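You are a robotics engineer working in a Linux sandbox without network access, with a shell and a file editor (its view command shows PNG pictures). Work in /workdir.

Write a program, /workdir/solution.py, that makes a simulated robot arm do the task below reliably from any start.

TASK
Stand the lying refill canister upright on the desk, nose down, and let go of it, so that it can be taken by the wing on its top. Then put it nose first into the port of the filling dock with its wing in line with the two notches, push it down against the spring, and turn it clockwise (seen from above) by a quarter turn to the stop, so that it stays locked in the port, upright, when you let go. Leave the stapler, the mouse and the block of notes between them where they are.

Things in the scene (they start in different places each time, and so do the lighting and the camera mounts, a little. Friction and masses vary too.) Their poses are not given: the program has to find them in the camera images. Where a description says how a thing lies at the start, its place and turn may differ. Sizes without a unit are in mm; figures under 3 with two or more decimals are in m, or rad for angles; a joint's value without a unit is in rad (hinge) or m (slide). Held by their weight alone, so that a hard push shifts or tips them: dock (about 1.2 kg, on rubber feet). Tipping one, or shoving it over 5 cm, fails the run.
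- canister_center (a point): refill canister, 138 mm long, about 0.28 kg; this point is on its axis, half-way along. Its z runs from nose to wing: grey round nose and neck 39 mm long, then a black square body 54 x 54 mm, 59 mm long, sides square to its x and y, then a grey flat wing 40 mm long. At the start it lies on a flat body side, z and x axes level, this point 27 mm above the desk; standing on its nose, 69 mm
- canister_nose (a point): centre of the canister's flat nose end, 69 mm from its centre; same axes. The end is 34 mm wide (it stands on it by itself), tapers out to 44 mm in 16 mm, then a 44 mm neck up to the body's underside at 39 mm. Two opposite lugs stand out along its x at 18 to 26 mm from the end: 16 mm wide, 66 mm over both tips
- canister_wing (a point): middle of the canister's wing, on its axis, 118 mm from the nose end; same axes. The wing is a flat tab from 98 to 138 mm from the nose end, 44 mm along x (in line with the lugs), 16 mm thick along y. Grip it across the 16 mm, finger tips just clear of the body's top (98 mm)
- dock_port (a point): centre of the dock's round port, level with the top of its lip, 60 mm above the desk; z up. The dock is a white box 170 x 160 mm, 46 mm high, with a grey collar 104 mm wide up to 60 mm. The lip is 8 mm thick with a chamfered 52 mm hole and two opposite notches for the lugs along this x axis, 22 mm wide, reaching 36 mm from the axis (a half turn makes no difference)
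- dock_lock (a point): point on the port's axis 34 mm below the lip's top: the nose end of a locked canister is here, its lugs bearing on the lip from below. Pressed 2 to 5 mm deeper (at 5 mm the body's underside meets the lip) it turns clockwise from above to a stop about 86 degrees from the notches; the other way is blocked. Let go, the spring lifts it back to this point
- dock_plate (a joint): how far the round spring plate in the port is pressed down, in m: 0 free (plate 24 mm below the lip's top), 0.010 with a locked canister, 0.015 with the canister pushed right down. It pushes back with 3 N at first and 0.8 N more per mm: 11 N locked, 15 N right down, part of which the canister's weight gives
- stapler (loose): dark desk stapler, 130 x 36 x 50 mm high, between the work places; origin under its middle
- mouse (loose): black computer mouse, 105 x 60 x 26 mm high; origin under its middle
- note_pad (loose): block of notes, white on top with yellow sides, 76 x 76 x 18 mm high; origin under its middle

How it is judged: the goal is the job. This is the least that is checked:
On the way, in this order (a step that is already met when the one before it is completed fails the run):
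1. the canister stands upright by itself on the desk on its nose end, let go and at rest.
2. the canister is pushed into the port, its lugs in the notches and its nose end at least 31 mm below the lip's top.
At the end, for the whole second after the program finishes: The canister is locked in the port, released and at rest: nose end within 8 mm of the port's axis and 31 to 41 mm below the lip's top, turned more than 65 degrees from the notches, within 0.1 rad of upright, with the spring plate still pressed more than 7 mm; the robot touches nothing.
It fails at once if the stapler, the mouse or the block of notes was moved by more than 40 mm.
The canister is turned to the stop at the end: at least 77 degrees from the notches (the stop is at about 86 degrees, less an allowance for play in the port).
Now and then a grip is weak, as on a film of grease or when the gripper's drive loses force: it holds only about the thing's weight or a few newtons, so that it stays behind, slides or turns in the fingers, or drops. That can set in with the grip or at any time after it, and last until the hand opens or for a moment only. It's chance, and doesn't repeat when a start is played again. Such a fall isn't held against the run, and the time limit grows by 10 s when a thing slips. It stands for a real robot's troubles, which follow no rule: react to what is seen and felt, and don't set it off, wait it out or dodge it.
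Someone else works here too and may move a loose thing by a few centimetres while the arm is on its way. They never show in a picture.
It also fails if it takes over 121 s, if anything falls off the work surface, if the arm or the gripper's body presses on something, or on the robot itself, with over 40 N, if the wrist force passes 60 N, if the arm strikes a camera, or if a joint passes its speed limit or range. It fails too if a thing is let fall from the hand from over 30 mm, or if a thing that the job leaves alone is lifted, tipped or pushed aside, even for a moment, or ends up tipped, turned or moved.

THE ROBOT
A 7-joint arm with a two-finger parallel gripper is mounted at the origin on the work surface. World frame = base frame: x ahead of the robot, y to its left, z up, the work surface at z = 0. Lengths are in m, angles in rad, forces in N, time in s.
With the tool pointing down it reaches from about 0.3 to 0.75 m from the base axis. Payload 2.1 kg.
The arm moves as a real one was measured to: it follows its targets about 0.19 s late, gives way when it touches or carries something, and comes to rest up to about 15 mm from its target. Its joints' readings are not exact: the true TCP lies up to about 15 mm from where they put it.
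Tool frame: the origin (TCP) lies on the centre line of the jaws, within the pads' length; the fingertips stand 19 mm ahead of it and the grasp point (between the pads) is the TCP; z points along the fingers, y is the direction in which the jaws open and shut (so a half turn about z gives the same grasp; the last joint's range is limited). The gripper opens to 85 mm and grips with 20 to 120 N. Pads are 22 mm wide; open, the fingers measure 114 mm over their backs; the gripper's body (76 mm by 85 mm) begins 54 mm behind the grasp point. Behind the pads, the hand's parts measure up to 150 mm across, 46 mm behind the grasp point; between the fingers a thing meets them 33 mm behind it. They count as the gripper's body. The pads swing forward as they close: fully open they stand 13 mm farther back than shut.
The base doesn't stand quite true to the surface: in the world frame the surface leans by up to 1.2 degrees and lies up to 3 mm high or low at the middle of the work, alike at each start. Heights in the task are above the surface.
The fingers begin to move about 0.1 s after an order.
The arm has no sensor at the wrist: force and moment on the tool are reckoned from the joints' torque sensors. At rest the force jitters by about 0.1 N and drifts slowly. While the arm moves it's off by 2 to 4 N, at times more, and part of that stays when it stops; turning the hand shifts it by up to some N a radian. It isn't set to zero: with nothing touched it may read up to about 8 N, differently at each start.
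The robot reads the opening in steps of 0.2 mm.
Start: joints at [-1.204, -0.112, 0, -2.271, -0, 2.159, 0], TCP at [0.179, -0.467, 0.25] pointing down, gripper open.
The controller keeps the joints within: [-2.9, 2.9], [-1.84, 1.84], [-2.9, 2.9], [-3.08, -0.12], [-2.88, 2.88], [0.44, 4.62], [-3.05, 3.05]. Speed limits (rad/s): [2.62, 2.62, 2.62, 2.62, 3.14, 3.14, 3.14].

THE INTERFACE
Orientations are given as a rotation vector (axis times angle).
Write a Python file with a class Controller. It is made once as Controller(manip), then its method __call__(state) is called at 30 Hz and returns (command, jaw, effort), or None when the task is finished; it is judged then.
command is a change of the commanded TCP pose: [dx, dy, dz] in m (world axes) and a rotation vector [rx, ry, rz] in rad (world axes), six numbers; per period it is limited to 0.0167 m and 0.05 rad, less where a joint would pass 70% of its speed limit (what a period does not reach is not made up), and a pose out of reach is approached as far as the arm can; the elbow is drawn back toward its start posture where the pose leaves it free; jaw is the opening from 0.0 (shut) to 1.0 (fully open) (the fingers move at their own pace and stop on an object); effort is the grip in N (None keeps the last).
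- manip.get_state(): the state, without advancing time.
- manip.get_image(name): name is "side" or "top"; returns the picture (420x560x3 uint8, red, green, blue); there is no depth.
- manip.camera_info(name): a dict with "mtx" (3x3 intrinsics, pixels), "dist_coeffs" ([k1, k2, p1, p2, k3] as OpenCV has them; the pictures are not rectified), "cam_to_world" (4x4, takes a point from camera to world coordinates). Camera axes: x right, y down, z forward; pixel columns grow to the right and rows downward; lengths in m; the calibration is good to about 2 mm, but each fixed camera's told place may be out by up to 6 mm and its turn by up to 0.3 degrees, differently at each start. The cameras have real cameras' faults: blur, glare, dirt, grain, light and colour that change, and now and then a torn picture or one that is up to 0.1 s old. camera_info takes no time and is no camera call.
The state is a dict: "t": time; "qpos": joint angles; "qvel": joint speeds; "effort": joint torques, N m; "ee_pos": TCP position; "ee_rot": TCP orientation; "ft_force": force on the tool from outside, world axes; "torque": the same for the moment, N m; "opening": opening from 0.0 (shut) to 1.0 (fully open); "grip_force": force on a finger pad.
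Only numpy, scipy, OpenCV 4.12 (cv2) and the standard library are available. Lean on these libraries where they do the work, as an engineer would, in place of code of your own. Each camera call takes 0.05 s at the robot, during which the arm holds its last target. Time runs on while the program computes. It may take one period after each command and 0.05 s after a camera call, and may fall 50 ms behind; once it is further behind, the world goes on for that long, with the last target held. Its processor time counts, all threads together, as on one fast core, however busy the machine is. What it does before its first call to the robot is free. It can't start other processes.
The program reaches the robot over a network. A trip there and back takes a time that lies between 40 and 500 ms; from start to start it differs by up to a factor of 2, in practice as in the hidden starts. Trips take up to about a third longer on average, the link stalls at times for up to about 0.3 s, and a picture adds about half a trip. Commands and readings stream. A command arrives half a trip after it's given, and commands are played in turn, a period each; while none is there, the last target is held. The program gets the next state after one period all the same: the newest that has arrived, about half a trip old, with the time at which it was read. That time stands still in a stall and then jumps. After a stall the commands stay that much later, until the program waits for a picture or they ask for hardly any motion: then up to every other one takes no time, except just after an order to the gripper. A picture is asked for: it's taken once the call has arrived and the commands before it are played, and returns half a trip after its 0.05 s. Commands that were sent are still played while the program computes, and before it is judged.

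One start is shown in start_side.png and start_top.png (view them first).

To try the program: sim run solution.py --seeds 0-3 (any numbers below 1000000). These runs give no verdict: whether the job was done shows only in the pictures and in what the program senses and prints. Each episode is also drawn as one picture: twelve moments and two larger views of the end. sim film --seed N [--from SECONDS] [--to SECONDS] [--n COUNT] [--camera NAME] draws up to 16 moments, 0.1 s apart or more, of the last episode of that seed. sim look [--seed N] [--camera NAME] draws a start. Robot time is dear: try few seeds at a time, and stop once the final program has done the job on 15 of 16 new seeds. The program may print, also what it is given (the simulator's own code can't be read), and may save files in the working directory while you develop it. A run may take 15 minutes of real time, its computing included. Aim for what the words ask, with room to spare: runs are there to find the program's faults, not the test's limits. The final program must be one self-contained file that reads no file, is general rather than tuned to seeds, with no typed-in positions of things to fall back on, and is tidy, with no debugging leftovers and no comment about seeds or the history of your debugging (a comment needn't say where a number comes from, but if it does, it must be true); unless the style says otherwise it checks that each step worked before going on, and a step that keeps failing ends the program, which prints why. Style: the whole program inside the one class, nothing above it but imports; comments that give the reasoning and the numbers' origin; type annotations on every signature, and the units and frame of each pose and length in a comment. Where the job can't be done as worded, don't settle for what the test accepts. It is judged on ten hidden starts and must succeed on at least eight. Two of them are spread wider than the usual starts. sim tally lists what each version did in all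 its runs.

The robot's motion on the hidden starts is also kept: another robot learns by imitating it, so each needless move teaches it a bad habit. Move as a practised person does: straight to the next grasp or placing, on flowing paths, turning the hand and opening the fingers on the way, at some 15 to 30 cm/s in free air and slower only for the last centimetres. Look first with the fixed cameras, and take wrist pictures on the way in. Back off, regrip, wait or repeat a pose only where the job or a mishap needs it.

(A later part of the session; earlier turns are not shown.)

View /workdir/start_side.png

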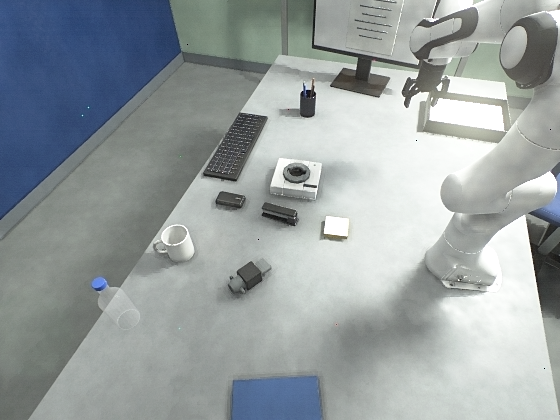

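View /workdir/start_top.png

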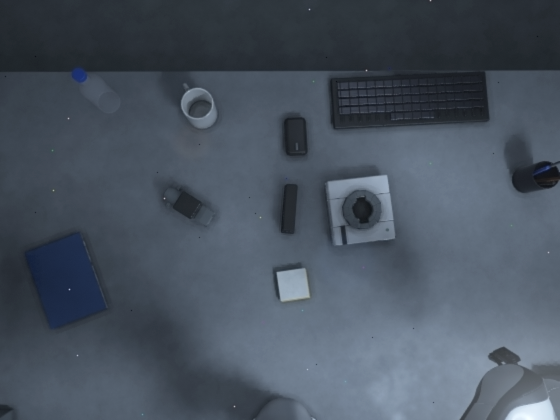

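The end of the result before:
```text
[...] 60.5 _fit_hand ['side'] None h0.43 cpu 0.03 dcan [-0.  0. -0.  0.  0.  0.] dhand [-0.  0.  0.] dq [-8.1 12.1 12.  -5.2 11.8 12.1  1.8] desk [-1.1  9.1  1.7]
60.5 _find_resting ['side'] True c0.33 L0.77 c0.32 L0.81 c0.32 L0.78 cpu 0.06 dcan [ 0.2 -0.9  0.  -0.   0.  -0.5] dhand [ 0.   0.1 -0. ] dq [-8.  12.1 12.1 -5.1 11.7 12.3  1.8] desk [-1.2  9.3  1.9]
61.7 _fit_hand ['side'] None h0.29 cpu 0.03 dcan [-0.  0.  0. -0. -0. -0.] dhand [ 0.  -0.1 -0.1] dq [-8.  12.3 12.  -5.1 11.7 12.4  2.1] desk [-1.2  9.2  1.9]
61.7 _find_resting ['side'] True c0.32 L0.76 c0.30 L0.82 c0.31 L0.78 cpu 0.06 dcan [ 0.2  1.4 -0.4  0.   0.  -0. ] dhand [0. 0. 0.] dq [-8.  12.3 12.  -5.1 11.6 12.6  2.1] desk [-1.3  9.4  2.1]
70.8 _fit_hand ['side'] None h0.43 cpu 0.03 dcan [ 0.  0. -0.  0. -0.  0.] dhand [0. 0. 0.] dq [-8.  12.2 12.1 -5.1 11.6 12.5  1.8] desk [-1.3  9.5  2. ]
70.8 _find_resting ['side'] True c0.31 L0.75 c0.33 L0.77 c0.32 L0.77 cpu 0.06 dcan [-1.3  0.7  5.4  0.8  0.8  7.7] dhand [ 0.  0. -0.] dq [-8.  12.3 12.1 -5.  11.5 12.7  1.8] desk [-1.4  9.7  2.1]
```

View /workdir/z3.png

```bash
cd /workdir; python3 show.py 3 8 6 11 | grep -v _fi | cut -c1-200;echo; python3 show.py 3 10 26 56 | grep -v _fi| cut -c1-200; python3 -c "
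import cv2,numpy as np
a=cv2.imread('z13.png')[:600];b=cv2.imread('z16.png')[:600];cv2.imwrite('z.png',np.vstack([a,b]))"
```

View /workdir/z.png

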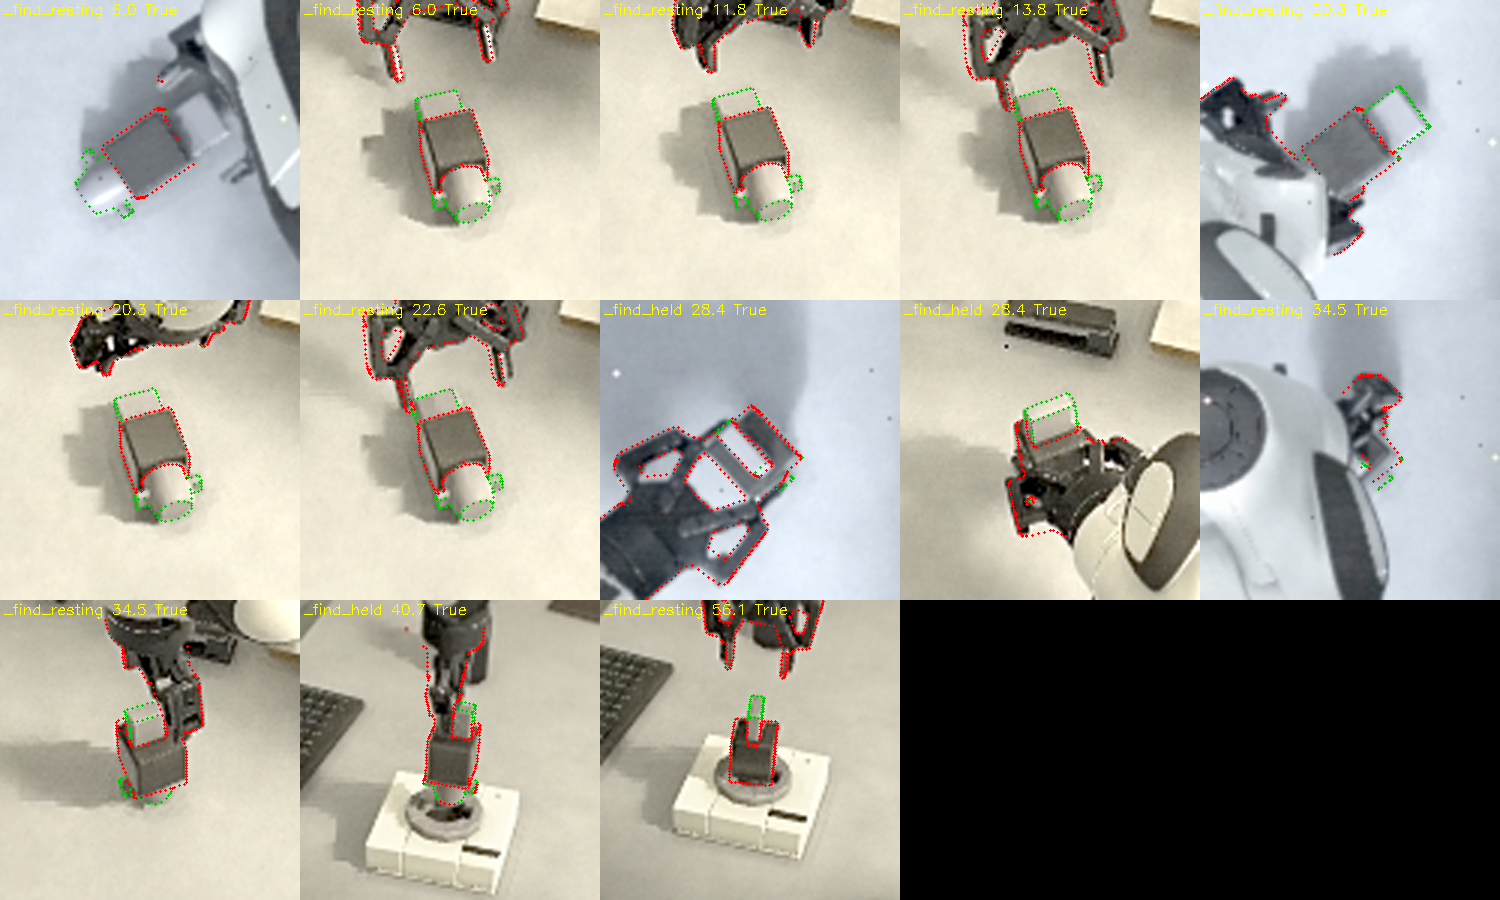

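```text
delay 15
6.43 stand_up/reach         z89 err [ 1.  -4.   6.7 -0.   0.   0. ] trim [ 2.6  2.4  1.5  0.2 -0.1 -0.8] F [ 2.3  0.6 -0.7] Tz-0.04 gap85.0 g0 
6.70 stand_up/reach         z69 err [  6.9 -17.3  26.3  -0.1   0.1   0.1] trim [ 2.6  2.4  1.5  0.2 -0.1 -0.8] F [ 2.3  0.7 -0.4] Tz-0.02 gap85.0 g0 
6.97 stand_up/reach         z50 err [ 15.4 -30.   44.2  -0.2   0.3   0.1] trim [ 2.   2.   0.9  0.2 -0.1 -0.6] F [ 2.1 -0.2  0.4] Tz-0.03 gap85.0 g0 
7.24 stand_up/reach         z35 err [ 21.1 -29.   44.7  -0.2   0.5  -0.1] trim [ 1.2  1.2  0.6  0.1 -0.1 -0.3] F [ 3.8 -1.3  1. ] Tz-0.02 gap85.0 g0 
7.47 stand_up/reach         z34 err [ 13.6 -16.   26.5  -0.2   0.7  -0.1] trim [ 0.7  0.7  0.3  0.1 -0.  -0.2] F [ 1.5 -1.3  0.1] Tz0.01 gap85.0 g0 
7.75 stand_up/reach         z34 err [ 3.  -2.9  8.3 -0.2  0.9  0.2] trim [ 0.2  0.9 -0.8  0.1 -0.2 -0.2] F [ 2.4 -0.4  0.9] Tz0.00 gap85.0 g0 
7.78 stand_up/grip/hold     z34 err [ 2.  -1.9  6.9 -0.2  0.9  0.2] trim [ 0.2  0.9 -0.8  0.1 -0.2 -0.2] F [ 2.1 -0.2  0.4] Tz-0.02 gap85.0 g0 
8.06 stand_up/grip/hold     z34 err [-0.3 -0.3  3.3 -0.2  1.   0.4] trim [ 0.2  0.9 -0.8  0.1 -0.2 -0.2] F [ 2.7 -0.3  1.4] Tz-0.02 gap85.0 g0 
8.24 stand_up/grip/hold     z34 err [ 0.  -1.3  2.9 -0.2  0.9  0.3] trim [ 0.2  0.9 -0.8  0.1 -0.2 -0.2] F [ 2.3 -0.2  0.6] Tz-0.02 gap85.0 g0 
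8.60 stand_up/grip/hold     z34 err [ 1.  -0.7  2.6 -0.   0.7  0.2] trim [ 0.2  0.9 -0.8  0.1 -0.2 -0.2] F [ 1.1 -1.3  3.2] Tz0.27 gap52.9 g86 
8.63 stand_up/move          z34 err [ 1.1 -0.7  2.6 -0.   0.7  0.2] trim [ 0.   1.  -1.2  0.1 -0.2 -0.2] F [ 0.8 -1.2  2.9] Tz0.28 gap52.9 g86 
8.90 stand_up/move          z58 err [  1.2  -0.7 -22.5   0.    0.7   0.2] trim [-0.6  1.3 -2.5  0.  -0.6 -0.3] F [ 2.4 -0.1  0.6] Tz-0.12 gap53.7 g9 
9.08 stand_up/move          z110 err [  3.   -2.9 -74.3  10.4   9.4  -0.9] trim [-0.7  1.3 -2.5  0.  -0.7 -0.4] F [2.4 0.1 0.8] Tz-0.10 gap53.7 g9 
9.43 stand_up/move          z131 err [  6.7  -5.  -92.9  24.9  21.4  -2.5] trim [-0.4  0.8  0.1  0.  -0.5 -0.2] F [ 0.6 -0.4 -2.9] Tz0.13 gap53.7 g9 
9.68 stand_up/move          z139 err [ 18.1  -4.3 -61.5  33.9  27.5  -3. ] trim [-0.3  0.5  1.7  0.  -0.3 -0.1] F [ 2.1 -0.6 -1.6] Tz-0.03 gap50.0 g0 
9.72 recover/hold           z139 err [ 19.4  -3.2 -54.9  32.4  26.2  -2.8] trim [-0.3  0.5  1.7  0.  -0.3 -0.1] F [ 2.3 -1.7  0.1] Tz0.01 gap45.2 g0 
10.01 recover/hold           z139 err [ 15.2  11.1 -11.   15.7  12.8  -0.7] trim [-0.3  0.5  1.7  0.  -0.3 -0.1] F [2.2 1.1 2.1] Tz0.03 gap0.5 g0 
10.21 recover/move           z137 err [ 0.  0. -0.  0.  0.  0.] trim [-6.8 -9.5  3.6 -4.6 -4.6 -0.4] F [1.7 1.  0.2] Tz0.06 gap0.0 g0 
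10.50 recover/move           z152 err [ -7.3  -3.2 -13.8  -4.3  -3.3   0.3] trim [-2.7 -9.2  2.8 -2.5 -3.1 -0.6] F [-0.5  0.9  0. ] Tz-0.00 gap0.0 g0 
10.71 recover/move           z193 err [ -4.3  -9.4 -54.3  -4.6  -3.5  -0.2] trim [-1.8 -5.   2.2 -1.1 -2.  -0.4] F [ 0.2  0.9 -0.8] Tz0.03 gap0.0 g0 
11.00 recover/look/hold      z200 err [ -2.2 -11.1 -59.8  -3.9  -3.4  -0.7] trim [-1.2 -3.2  1.4 -0.7 -1.3 -0.3] F [-0.1  0.7 -1.5] Tz0.01 gap40.6 g0 

delay 15
26.03 stand_up/move          z136 err [ 15.1  -6.5 -73.1  28.2  26.   -0.8] trim [-0.5  0.4  0.8  0.  -0.3  0.1] F [ 0.9 -0.4 -5.3] Tz0.02 gap52.9 g86 
26.37 stand_up/move          z137 err [ 13.5   1.6 -20.7  27.   26.4  -0.7] trim [-0.3  0.2  2.4  0.  -0.2  0.1] F [ 1.6  1.4 -2.5] Tz0.07 gap52.9 g86 
26.69 stand_up/move          z117 err [ 6.  -2.9 11.4 29.7 29.4 -1.5] trim [-0.1  0.1  3.2  0.  -0.1  0. ] F [ 2.9  1.2 -4. ] Tz0.18 gap52.9 g86 
27.02 stand_up/move          z94 err [-3.4 -6.2 38.1 17.  17.9 -1. ] trim [-0.1  0.1  3.7  0.  -0.   0. ] F [ 3.1  1.  -2.7] Tz0.23 gap52.9 g86 
27.05 look_at_held/look/hold z94 err [-4.7 -6.6 38.  15.3 16.4 -1. ] trim [-0.1  0.1  3.7  0.  -0.   0. ] F [ 3.3  0.9 -2.2] Tz0.24 gap52.9 g86 
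27.23 tand_up/set_down/lower z81 err [-8.8 -5.1 36.7  5.8  6.3 -0.4] trim [ 2.7  2.   9.1 -0.6 -1.7  0.3] F [ 1.6 -0.6 -2. ] Tz0.05 gap52.9 g86 
28.95 tand_up/set_down/lower z78 err [-3.8 -0.3  3.1  1.5  3.1 -0.5] trim [ 2.7  2.1  9.1 -0.6 -1.7  0.3] F [ 0.2 -2.5 -5.1] Tz-0.09 gap52.9 g86 
29.27 tand_up/set_down/lower z69 err [-9.  -1.  13.7  1.5  3.3 -0.6] trim [ 2.3  1.9  9.1 -0.5 -1.5  0.3] F [-0.4 -1.7 -5. ] Tz-0.09 gap52.9 g86 
29.62 tand_up/set_down/lower z58 err [-7.9 -2.4 18.5  0.4  1.  -0.1] trim [ 1.5  1.2  9.1 -0.3 -0.9  0.2] F [ 1.7  0.  -2.7] Tz0.08 gap52.9 g86 
29.92 tand_up/set_down/lower z46 err [-3.2 -3.2 25.7 -0.3  0.4 -0.2] trim [ 1.5  1.2  9.1 -0.3 -0.9  0.2] F [0.4 0.2 2. ] Tz-0.05 gap52.9 g87 
30.08 stand_up/release       z45 err [-1.6 -2.8 26.5 -0.5  0.2 -0.1] trim [ 1.5  1.2  9.1 -0.3 -0.9  0.2] F [0.1 0.4 3.3] Tz-0.11 gap52.9 g87 
30.33 stand_up/release       z72 err [ 1.5  0.5 -0.1 -0.4 -0.4  0.2] trim [ 1.5  1.2  9.1 -0.3 -0.9  0.2] F [-0.8 -0.5  7. ] Tz-0.32 gap52.9 g87 
30.37 stand_up/release/hold  z72 err [ 1.7  0.6 -0.1 -0.5 -0.5  0.2] trim [ 1.5  1.2  9.1 -0.3 -0.9  0.2] F [-0.8 -0.4  7.4] Tz-0.34 gap52.9 g87 
30.78 stand_up/release/hold  z72 err [ 3.4  1.   0.3 -0.9 -1.   0.5] trim [ 1.5  1.2  9.1 -0.3 -0.9  0.2] F [ 0.9 -0.  -2.2] Tz0.05 gap52.9 g87 
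30.95 take_wing/move         z72 err [ 5.2 -0.1  1.8 -0.9 -1.2  0.5] trim [ 1.1  1.2  8.8 -0.2 -0.8  0.1] F [1.3 0.4 0.5] Tz0.11 gap58.8 g0 
31.20 take_wing/move         z107 err [ 20.9 -13.  -28.2  -0.9  -1.8   0.5] trim [-3.5  1.2  5.   0.3  0.3 -0.1] F [ 2.2 -0.  -0.1] Tz0.13 gap85.0 g0 
31.62 take_wing/move         z153 err [ 21.6 -14.8 -72.8 -13.9  -1.5  14. ] trim [-3.4  0.6  2.2  0.3  0.4 -0.1] F [ 2.9 -1.2 -0.8] Tz0.11 gap85.0 g0 
31.95 take_wing/move         z172 err [  1.7  11.2 -53.2 -26.9  -0.7  29.2] trim [-1.8  0.3  1.2  0.2  0.2 -0.1] F [ 2.5  0.8 -3. ] Tz0.20 gap85.0 g0 
32.27 take_wing/move         z179 err [ -8.7  16.4 -17.9 -29.2  -0.5  32.2] trim [-1.   0.2  0.6  0.1  0.1 -0. ] F [ 0.6  1.3 -1.9] Tz0.07 gap85.0 g0 
32.57 take_wing/move         z176 err [-10.2  13.1   0.6 -31.8   0.5  34.4] trim [-0.5  0.1  0.3  0.1  0.1 -0. ] F [-0.  -0.4 -0.8] Tz-0.00 gap85.0 g0 
32.92 take_wing/move         z163 err [ -3.3   7.9  16.9 -25.1   0.4  27.2] trim [-0.3  0.1  0.2  0.   0.  -0. ] F [2.1 0.2 1.5] Tz0.11 gap85.0 g0 
33.11 g/look_again/look/hold z163 err [  5.2   4.6  16.9 -16.    0.2  17.2] trim [-0.2  0.   0.1  0.   0.  -0. ] F [1.9 1.6 3.4] Tz0.05 gap85.0 g0 
33.27 take_wing/reach        z161 err [ 4.8  3.4 12.5 -6.6 -0.5  7.8] trim [-4.9  3.   2.2  1.5 -0.7 -1.1] F [2.8 0.7 1.4] Tz0.07 gap85.0 g0 
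34.96 take_wing/reach        z149 err [-4.7  0.1 12.1 -0.8  0.4  3.9] trim [-4.9  3.   2.2  1.5 -0.7 -1.1] F [ 2.5 -1.2 -1.3] Tz0.09 gap85.0 g0 
35.36 take_wing/reach        z123 err [-6.5  0.5 37.2 -1.3  0.6  6.7] trim [-4.   2.4  1.8  1.2 -0.6 -0.9] F [ 2.3 -1.2 -0.4] Tz0.10 gap48.6 g0 
35.69 take_wing/reach        z121 err [-4.8 -1.2 25.7  0.4 -0.3  1.1] trim [-2.1  1.3  1.   0.7 -0.3 -0.5] F [ 3.1 -1.9  2.7] Tz0.11 gap48.1 g0 
35.98 take_wing/reach        z121 err [-5.6 -3.   5.3  0.1  0.1  0.3] trim [-0.2  2.1 -1.1  0.6 -0.3 -0.6] F [ 3.1 -1.5  0.8] Tz0.12 gap48.1 g0 
36.02 take_wing/grip/hold    z121 err [-5.8 -3.1  3.7  0.   0.2  0.4] trim [ 0.2  2.3 -1.4  0.6 -0.3 -0.7] F [ 3.1 -1.1  0.5] Tz0.09 gap48.1 g0 
36.38 take_wing/grip/hold    z121 err [-6.3 -2.6  1.6  0.1  0.4  0.4] trim [ 0.2  2.3 -1.4  0.6 -0.3 -0.7] F [ 2.5 -1.2  0.9] Tz0.09 gap48.1 g0 
36.67 take_wing/grip/hold    z121 err [-5.6 -1.8  1.   0.2  0.4  0.3] trim [ 0.2  2.3 -1.4  0.6 -0.3 -0.7] F [ 2.4 -1.6  0.8] Tz0.11 gap29.9 g0 
36.92 carry/move             z121 err [-4.9 -1.6  0.8  0.3  0.4  0.2] trim [ 0.8  2.5 -1.5  0.6 -0.4 -0.7] F [ 1.4 -2.2  1.5] Tz0.12 gap15.1 g78 
37.26 carry/move             z160 err [ -4.9   0.2 -38.4   0.5   0.5   0. ] trim [ 3.8  3.6 -2.   0.3 -0.7 -0.8] F [ 1.4 -2.3  2.4] Tz0.11 gap15.1 g78 
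37.53 carry/move             z206 err [ -8.6  32.  -84.6   0.4   0.6 -23.5] trim [ 3.3  2.9 -0.5  0.2 -0.6 -0.6] F [ 2.  -2.5  1.6] Tz0.12 gap15.1 g78 
37.84 carry/move             z225 err [-10.1  93.1 -96.2   0.6   0.3 -47.4] trim [ 1.8  1.5  1.7  0.1 -0.3 -0.3] F [ 1.4 -2.3 -5.1] Tz0.12 gap15.1 g78 
38.23 carry/move             z233 err [ -6.9 143.9 -42.2   0.8  -0.  -51.2] trim [ 1.   0.8  2.9  0.1 -0.2 -0.2] F [ 2.2 -2.5 -2.7] Tz0.15 gap15.1 g78 
38.56 carry/move             z235 err [ -7.4 168.  -17.9   0.7   0.  -48.7] trim [ 0.5  0.4  3.5  0.  -0.1 -0.1] F [ 2.3 -0.3 -2.9] Tz0.10 gap15.1 g78 
38.92 carry/move             z232 err [ -8.2 176.6  -5.2   0.5  -0.2 -44.6] trim [ 0.3  0.2  3.8  0.  -0.  -0. ] F [ 0.5  1.5 -3.9] Tz0.02 gap15.1 g78 
39.24 carry/move             z223 err [-17.  189.5   5.7   0.4  -0.4 -43.8] trim [ 0.2  0.1  4.   0.  -0.  -0. ] F [ 1.7  1.7 -3. ] Tz0.09 gap15.1 g78 
39.56 carry/move             z203 err [-22.5 170.4  29.   -0.2  -1.1 -38.1] trim [ 0.1  0.1  4.1  0.  -0.  -0. ] F [-0.3  2.1 -1.5] Tz0.06 gap15.1 g78 
39.77 look_at_held/look/hold z201 err [-17.9 110.3  27.5  -0.9  -1.1 -24.8] trim [ 0.1  0.1  4.1  0.  -0.  -0. ] F [-0.3  0.8 -1.6] Tz0.02 gap15.1 g78 
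39.98 insert                 z196 err [-13.6  51.5  25.4  -0.3  -0.8 -12.2] trim [-0.7 -1.5  8.3  0.9  0.1  0.2] F [ 0.4 -0.7 -2. ] Tz-0.02 gap15.1 g78 
41.08 insert                 z193 err [-5.6 -0.9  3.5 -0.6 -0.6 -0.3] trim [-0.4 -0.4  8.3  0.9  0.2  0.3] F [-1.1 -0.2 -3. ] Tz-0.01 gap15.1 g78 d-21.9 o5.7 a0.4
41.43 insert                 z177 err [-5.8  0.7 19.6 -0.6 -0.7 -0.3] trim [-0.3 -0.5  8.3  0.8  0.2  0.3] F [-0.4 -0.6 -3.7] Tz-0.03 gap15.1 g78 d-21.8 o4.4 a0.3
41.78 insert                 z166 err [-3.   2.6 27.   0.2 -0.2 -0.1] trim [ 0.5 -0.8  8.3  0.6  0.2  0.3] F [-1.1 -0.3 -1.9] Tz-0.02 gap15.1 g78 d-19.1 o4.0 a0.1
41.92 insert/push            z165 err [-4.   3.4 20.5  0.6  0.3 -0.1] trim [ 0.7 -0.9  8.3  0.5  0.2  0.2] F [-0.4 -0.5 -0.5] Tz-0.04 gap15.1 g78 d-11.7 o6.5 a0.1
42.26 insert/push            z157 err [-5.   4.6 17.2  1.2  0.9 -0.1] trim [ 3.1 -3.   8.3 -0.1 -0.3  0.3] F [-0.7 -2.2 -1.2] Tz-0.09 gap15.1 g78 d-0.6 o9.9 a0.1
42.60 insert/push            z147 err [-3.2  2.5 22.9  1.   0.7  0. ] trim [ 4.1 -3.8  8.3 -0.5 -0.5  0.3] F [-0.1 -0.6 -2. ] Tz0.04 gap15.1 g78 d4.4 o6.4 a-0.0
42.87 insert/push            z135 err [-0.6  0.4 26.8  0.6  0.4  0.3] trim [ 3.5 -3.4  8.3 -0.6 -0.6  0.1] F [-0.7 -0.4 -2.6] Tz0.02 gap15.1 g78 d12.0 o2.1 a-0.3
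43.20 insert/push            z133 err [-0.3 -1.7 24.7  0.4  0.4  0.1] trim [ 3.2 -2.9  8.3 -0.6 -0.6  0. ] F [-3.   0.4  4.2] Tz0.04 gap15.1 g79 d17.0 o0.8 a-0.6
43.55 insert/push            z138 err [ 1.2 -3.3 18.9  0.4  0.3  0.9] trim [ 3.2 -2.9  8.3 -0.6 -0.6  0. ] F [-5.1  1.1  9.8] Tz0.11 gap15.1 g80 d17.4 o0.9 a-0.8
43.87 insert/push            z145 err [ 3.8 -0.8 12.2  0.3  0.3  2.8] trim [ 3.2 -2.9  8.3 -0.6 -0.6  0. ] F [-5.9  0.9 10.1] Tz0.07 gap15.1 g80 d17.4 o1.0 a-1.0
44.27 insert/push            z151 err [ 0.8  3.4  6.3  0.2  0.3 -3. ] trim [ 3.2 -2.9  8.3 -0.6 -0.6  0. ] F [-4.5  1.2  5.8] Tz0.12 gap15.1 g79 d17.0 o0.8 a-0.1
44.52 insert/push            z153 err [-5.4 -0.   4.6  0.3  0.3  0.5] trim [ 3.2 -2.9  8.3 -0.6 -0.6  0. ] F [-2.9  1.1  3.2] Tz0.07 gap15.1 g79 d16.9 o1.0 a0.8
44.89 insert/push            z147 err [-2.9 -9.1 10.6  0.2  0.2  5. ] trim [ 3.2 -2.9  8.3 -0.6 -0.6  0. ] F [-1.3  0.9 -2.4] Tz0.03 gap15.1 g78 d16.7 o2.8 a-1.9
45.26 insert/push            z134 err [ 7.6 -7.9 23.6  0.2  0.2 -7.6] trim [ 3.2 -2.9  8.3 -0.6 -0.6  0. ] F [-2.6 -0.3 -2.4] Tz0.05 gap15.1 g78 d16.6 o1.6 a1.7
45.59 insert/push            z127 err [ 9.4  3.9 30.1 -0.3  0.4  1.7] trim [ 3.2 -2.9  8.3 -0.6 -0.6  0. ] F [-4.6 -0.9  4.4] Tz0.03 gap15.1 g79 d16.9 o1.8 a1.5
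45.92 insert/push            z133 err [-2.2  6.4 24.  -0.7 -0.3  6.4] trim [ 3.2 -2.9  8.3 -0.6 -0.6  0. ] F [-1.8  3.7 10.5] Tz-0.02 gap15.1 g80 d17.5 o4.6 a-3.8
46.25 insert/push            z140 err [-8.7 -3.4 17.2 -0.6 -0.5 -8.4] trim [ 3.2 -2.9  8.3 -0.6 -0.6  0. ] F [-1.6  3.6  9.3] Tz0.10 gap15.1 g80 d17.7 o3.6 a2.3
46.55 insert/push            z146 err [  0.  -12.2  10.9  -0.7  -0.5   2.5] trim [ 3.2 -2.9  8.3 -0.6 -0.6  0. ] F [-5.8  2.3  7.5] Tz-0.12 gap15.1 g80 d17.3 o4.9 a1.8
46.83 insert/push            z153 err [ 9.5 -6.4  4.7 -0.7 -0.3  5.2] trim [ 3.2 -2.9  8.3 -0.6 -0.6  0. ] F [-5.7 -1.   6.5] Tz-0.13 gap15.1 g79 d17.1 o5.7 a-3.8
47.17 insert/push            z155 err [ 6.9  6.2  2.2 -0.7 -0.4 -7.7] trim [ 3.2 -2.9  8.3 -0.6 -0.6  0. ] F [-3.5 -1.2  3. ] Tz0.06 gap15.1 g79 d17.0 o3.2 a1.9
47.58 insert/push            z147 err [-5.7  4.4 10.6 -0.7 -0.2  4.9] trim [ 3.2 -2.9  8.3 -0.6 -0.6  0. ] F [ 1.2 -0.5 -2.1] Tz-0.02 gap15.1 g78 d16.9 o3.8 a0.2
47.92 insert/push            z135 err [ -9.7 -10.5  22.   -0.6  -0.3   3.9] trim [ 3.2 -2.9  8.3 -0.6 -0.6  0. ] F [ 0.   2.3 -2. ] Tz0.00 gap15.1 g78 d17.0 o8.3 a-3.9
48.26 insert/push            z125 err [  1.8 -12.7  25.2  -0.4   0.1  -8.9] trim [ 3.2 -2.9  8.3 -0.6 -0.6  0. ] F [-3.  -0.8  1.6] Tz0.02 gap15.1 g79 d23.7 o4.1 a3.7
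48.59 insert/push            z118 err [  2.4 -11.2  30.3  -0.6   0.4  -4.2] trim [ 3.2 -2.9  8.3 -0.6 -0.6  0. ] F [-3.7 -1.8  4.4] Tz-0.03 gap15.1 g79 d26.0 o3.9 a-0.9
48.93 insert/push            z111 err [ 1.5 -9.8 32.4 -0.8  0.3 -1. ] trim [ 3.2 -2.9  8.3 -0.6 -0.6  0. ] F [-3.3 -1.   8.4] Tz0.02 gap15.1 g80 d30.6 o3.7 a-4.1
49.27 insert/push            z104 err [ 1.1 -9.6 37.  -0.8  0.1 -0.9] trim [ 3.2 -2.9  8.3 -0.6 -0.6  0. ] F [-2.9 -1.6 10. ] Tz-0.02 gap15.1 g80 d32.9 o3.6 a-4.2
49.60 insert/push            z98 err [ 0.8 -9.4 41.6 -0.9 -0.1 -0.9] trim [ 3.2 -2.9  8.3 -0.6 -0.6  0. ] F [-2.5 -1.6 11.8] Tz-0.01 gap15.1 g80 d35.1 o3.6 a-4.2
49.92 insert/push            z91 err [ 0.6 -9.3 45.3 -1.  -0.2 -0.9] trim [ 3.2 -2.9  8.3 -0.6 -0.6  0. ] F [-3.6 -1.7 15.7] Tz0.00 gap15.1 g81 d37.6 o3.6 a-4.2
49.96 turn                   z91 err [ 0.6 -9.3 45.3 -1.  -0.2 -0.9] trim [ 3.2 -2.9  8.3 -0.6 -0.6  0. ] F [-3.6 -1.8 16.4] Tz-0.02 gap15.1 g81 d37.6 o3.6 a-4.3
50.29 turn                   z91 err [ 0.4 -8.  45.1 -1.  -0.2  5.6] trim [ 3.2 -2.9  8.3 -0.6 -0.6  0. ] F [-4.7 -1.6 19.5] Tz-0.01 gap15.1 g81 d37.8 o3.6 a-4.3
50.62 turn                   z91 err [ 0.5 -4.5 45.1 -1.  -0.1 23.1] trim [ 3.2 -2.9  8.3 -0.6 -0.6  0. ] F [-5.  -1.3 20.8] Tz-0.01 gap15.1 g81 d37.8 o3.7 a-4.3
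50.85 turn                   z91 err [ 2.3 -0.4 45.  -1.   0.1 42.8] trim [ 3.2 -2.9  8.3 -0.6 -0.6  0. ] F [-4.5  0.8 19.2] Tz0.11 gap15.1 g81 d37.9 o3.3 a-0.3
51.31 turn                   z91 err [ 4.7  0.6 44.8 -1.  -0.1 44.6] trim [ 3.2 -2.9  8.3 -0.6 -0.6  0. ] F [-2.   1.3 18.1] Tz0.12 gap15.1 g81 d38.2 o1.7 a20.8
51.63 turn                   z91 err [ 6.3 -1.9 44.7 -0.9 -0.4 39.4] trim [ 3.2 -2.9  8.3 -0.6 -0.6  0. ] F [-3.1  2.2 17.1] Tz0.17 gap15.1 g81 d38.3 o0.7 a41.6
51.91 turn                   z91 err [ 6.1 -4.2 44.6 -0.8 -0.5 25.2] trim [ 3.2 -2.9  8.3 -0.6 -0.6  0. ] F [-1.6  1.2 17.2] Tz0.21 gap15.1 g81 d38.4 o1.5 a60.2
52.27 turn                   z91 err [ 5.6 -4.8 44.6 -0.7 -0.6 10.6] trim [ 3.2 -2.9  8.3 -0.6 -0.6  0. ] F [-2.1  3.4 20.2] Tz0.31 gap15.1 g82 d38.5 o3.6 a77.7
52.58 turn                   z91 err [ 4.5 -5.5 44.5 -0.7 -0.5  8.2] trim [ 3.2 -2.9  8.3 -0.6 -0.6  0. ] F [-4.9  2.7 23. ] Tz0.42 gap15.1 g82 d38.5 o2.6 a83.0
52.95 turn                   z91 err [ 3.4 -5.9 44.5 -0.7 -0.4  7.7] trim [ 3.2 -2.9  8.3 -0.6 -0.6  0. ] F [-5.2  1.7 23.7] Tz0.46 gap15.1 g82 d38.5 o1.5 a86.4
53.23 turn/release           z95 err [ 3.1 -5.7 41.4 -0.5 -0.4  7.6] trim [ 3.2 -2.9  8.3 -0.6 -0.6  0. ] F [-4.7  0.9 23. ] Tz1.05 gap15.1 g84 d38.5 o1.4 a88.2
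53.57 turn/release           z125 err [ 0.9 -1.9 10.5 -0.1 -0.2  1.1] trim [ 3.2 -2.9  8.3 -0.6 -0.6  0. ] F [-4.5  0.9 22.2] Tz1.66 gap15.1 g89 d38.5 o1.6 a89.6
53.80 turn/release/hold      z141 err [ 0.1  0.1 -5.   0.  -0.  -2.8] trim [ 3.2 -2.9  8.3 -0.6 -0.6  0. ] F [-1.9 -0.9 20. ] Tz1.62 gap15.1 g89 d38.5 o2.1 a91.0
54.04 turn/release/hold      z141 err [ 0.4  0.5 -4.5 -0.1  0.  -2.5] trim [ 3.2 -2.9  8.3 -0.6 -0.6  0. ] F [-1.  -0.7  9.4] Tz1.13 gap15.1 g82 d38.5 o2.1 a91.0
54.39 check_lock/move        z141 err [ 1.6  0.1  2.6 -0.3 -0.3 -0.6] trim [ 3.  -2.9  8.  -0.6 -0.6  0.1] F [ 1.2 -0.7  0.9] Tz0.06 gap22.1 g0 d38.5 o2.1 a91.0
54.69 check_lock/move        z166 err [  4.9  -0.4 -19.1  -0.3  -0.8  -0.5] trim [ 0.  -2.4  3.8 -0.3 -0.1  0.4] F [ 1.  -0.5  0.7] Tz0.03 gap60.0 g0 d38.5 o2.1 a91.0
55.04 check_lock/move        z213 err [  4.8  -0.5 -66.2  -0.3  -0.8  -0.3] trim [-1.  -2.   2.2 -0.2  0.1  0.4] F [ 0.9 -0.5  0.6] Tz0.05 gap60.0 g0 d38.5 o2.1 a91.0
55.24 check_lock/look/hold   z216 err [  5.2  -1.4 -67.1  -0.4  -0.8  -0.1] trim [-0.7 -1.5  1.6 -0.2  0.1  0.3] F [ 1.8 -0.1 -0.3] Tz0.06 gap60.0 g0 d38.5 o2.1 a91.0
55.45                        z218 err [ -0.   -0.9 -46.5  -0.1   0.5  -0.3] trim [-5.7 -0.4 -0.4  0.   1.1  0. ] F [ 0.2  0.1 -1.4] Tz-0.00 gap60.0 g0 d34.0 o2.7 a81.2
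```

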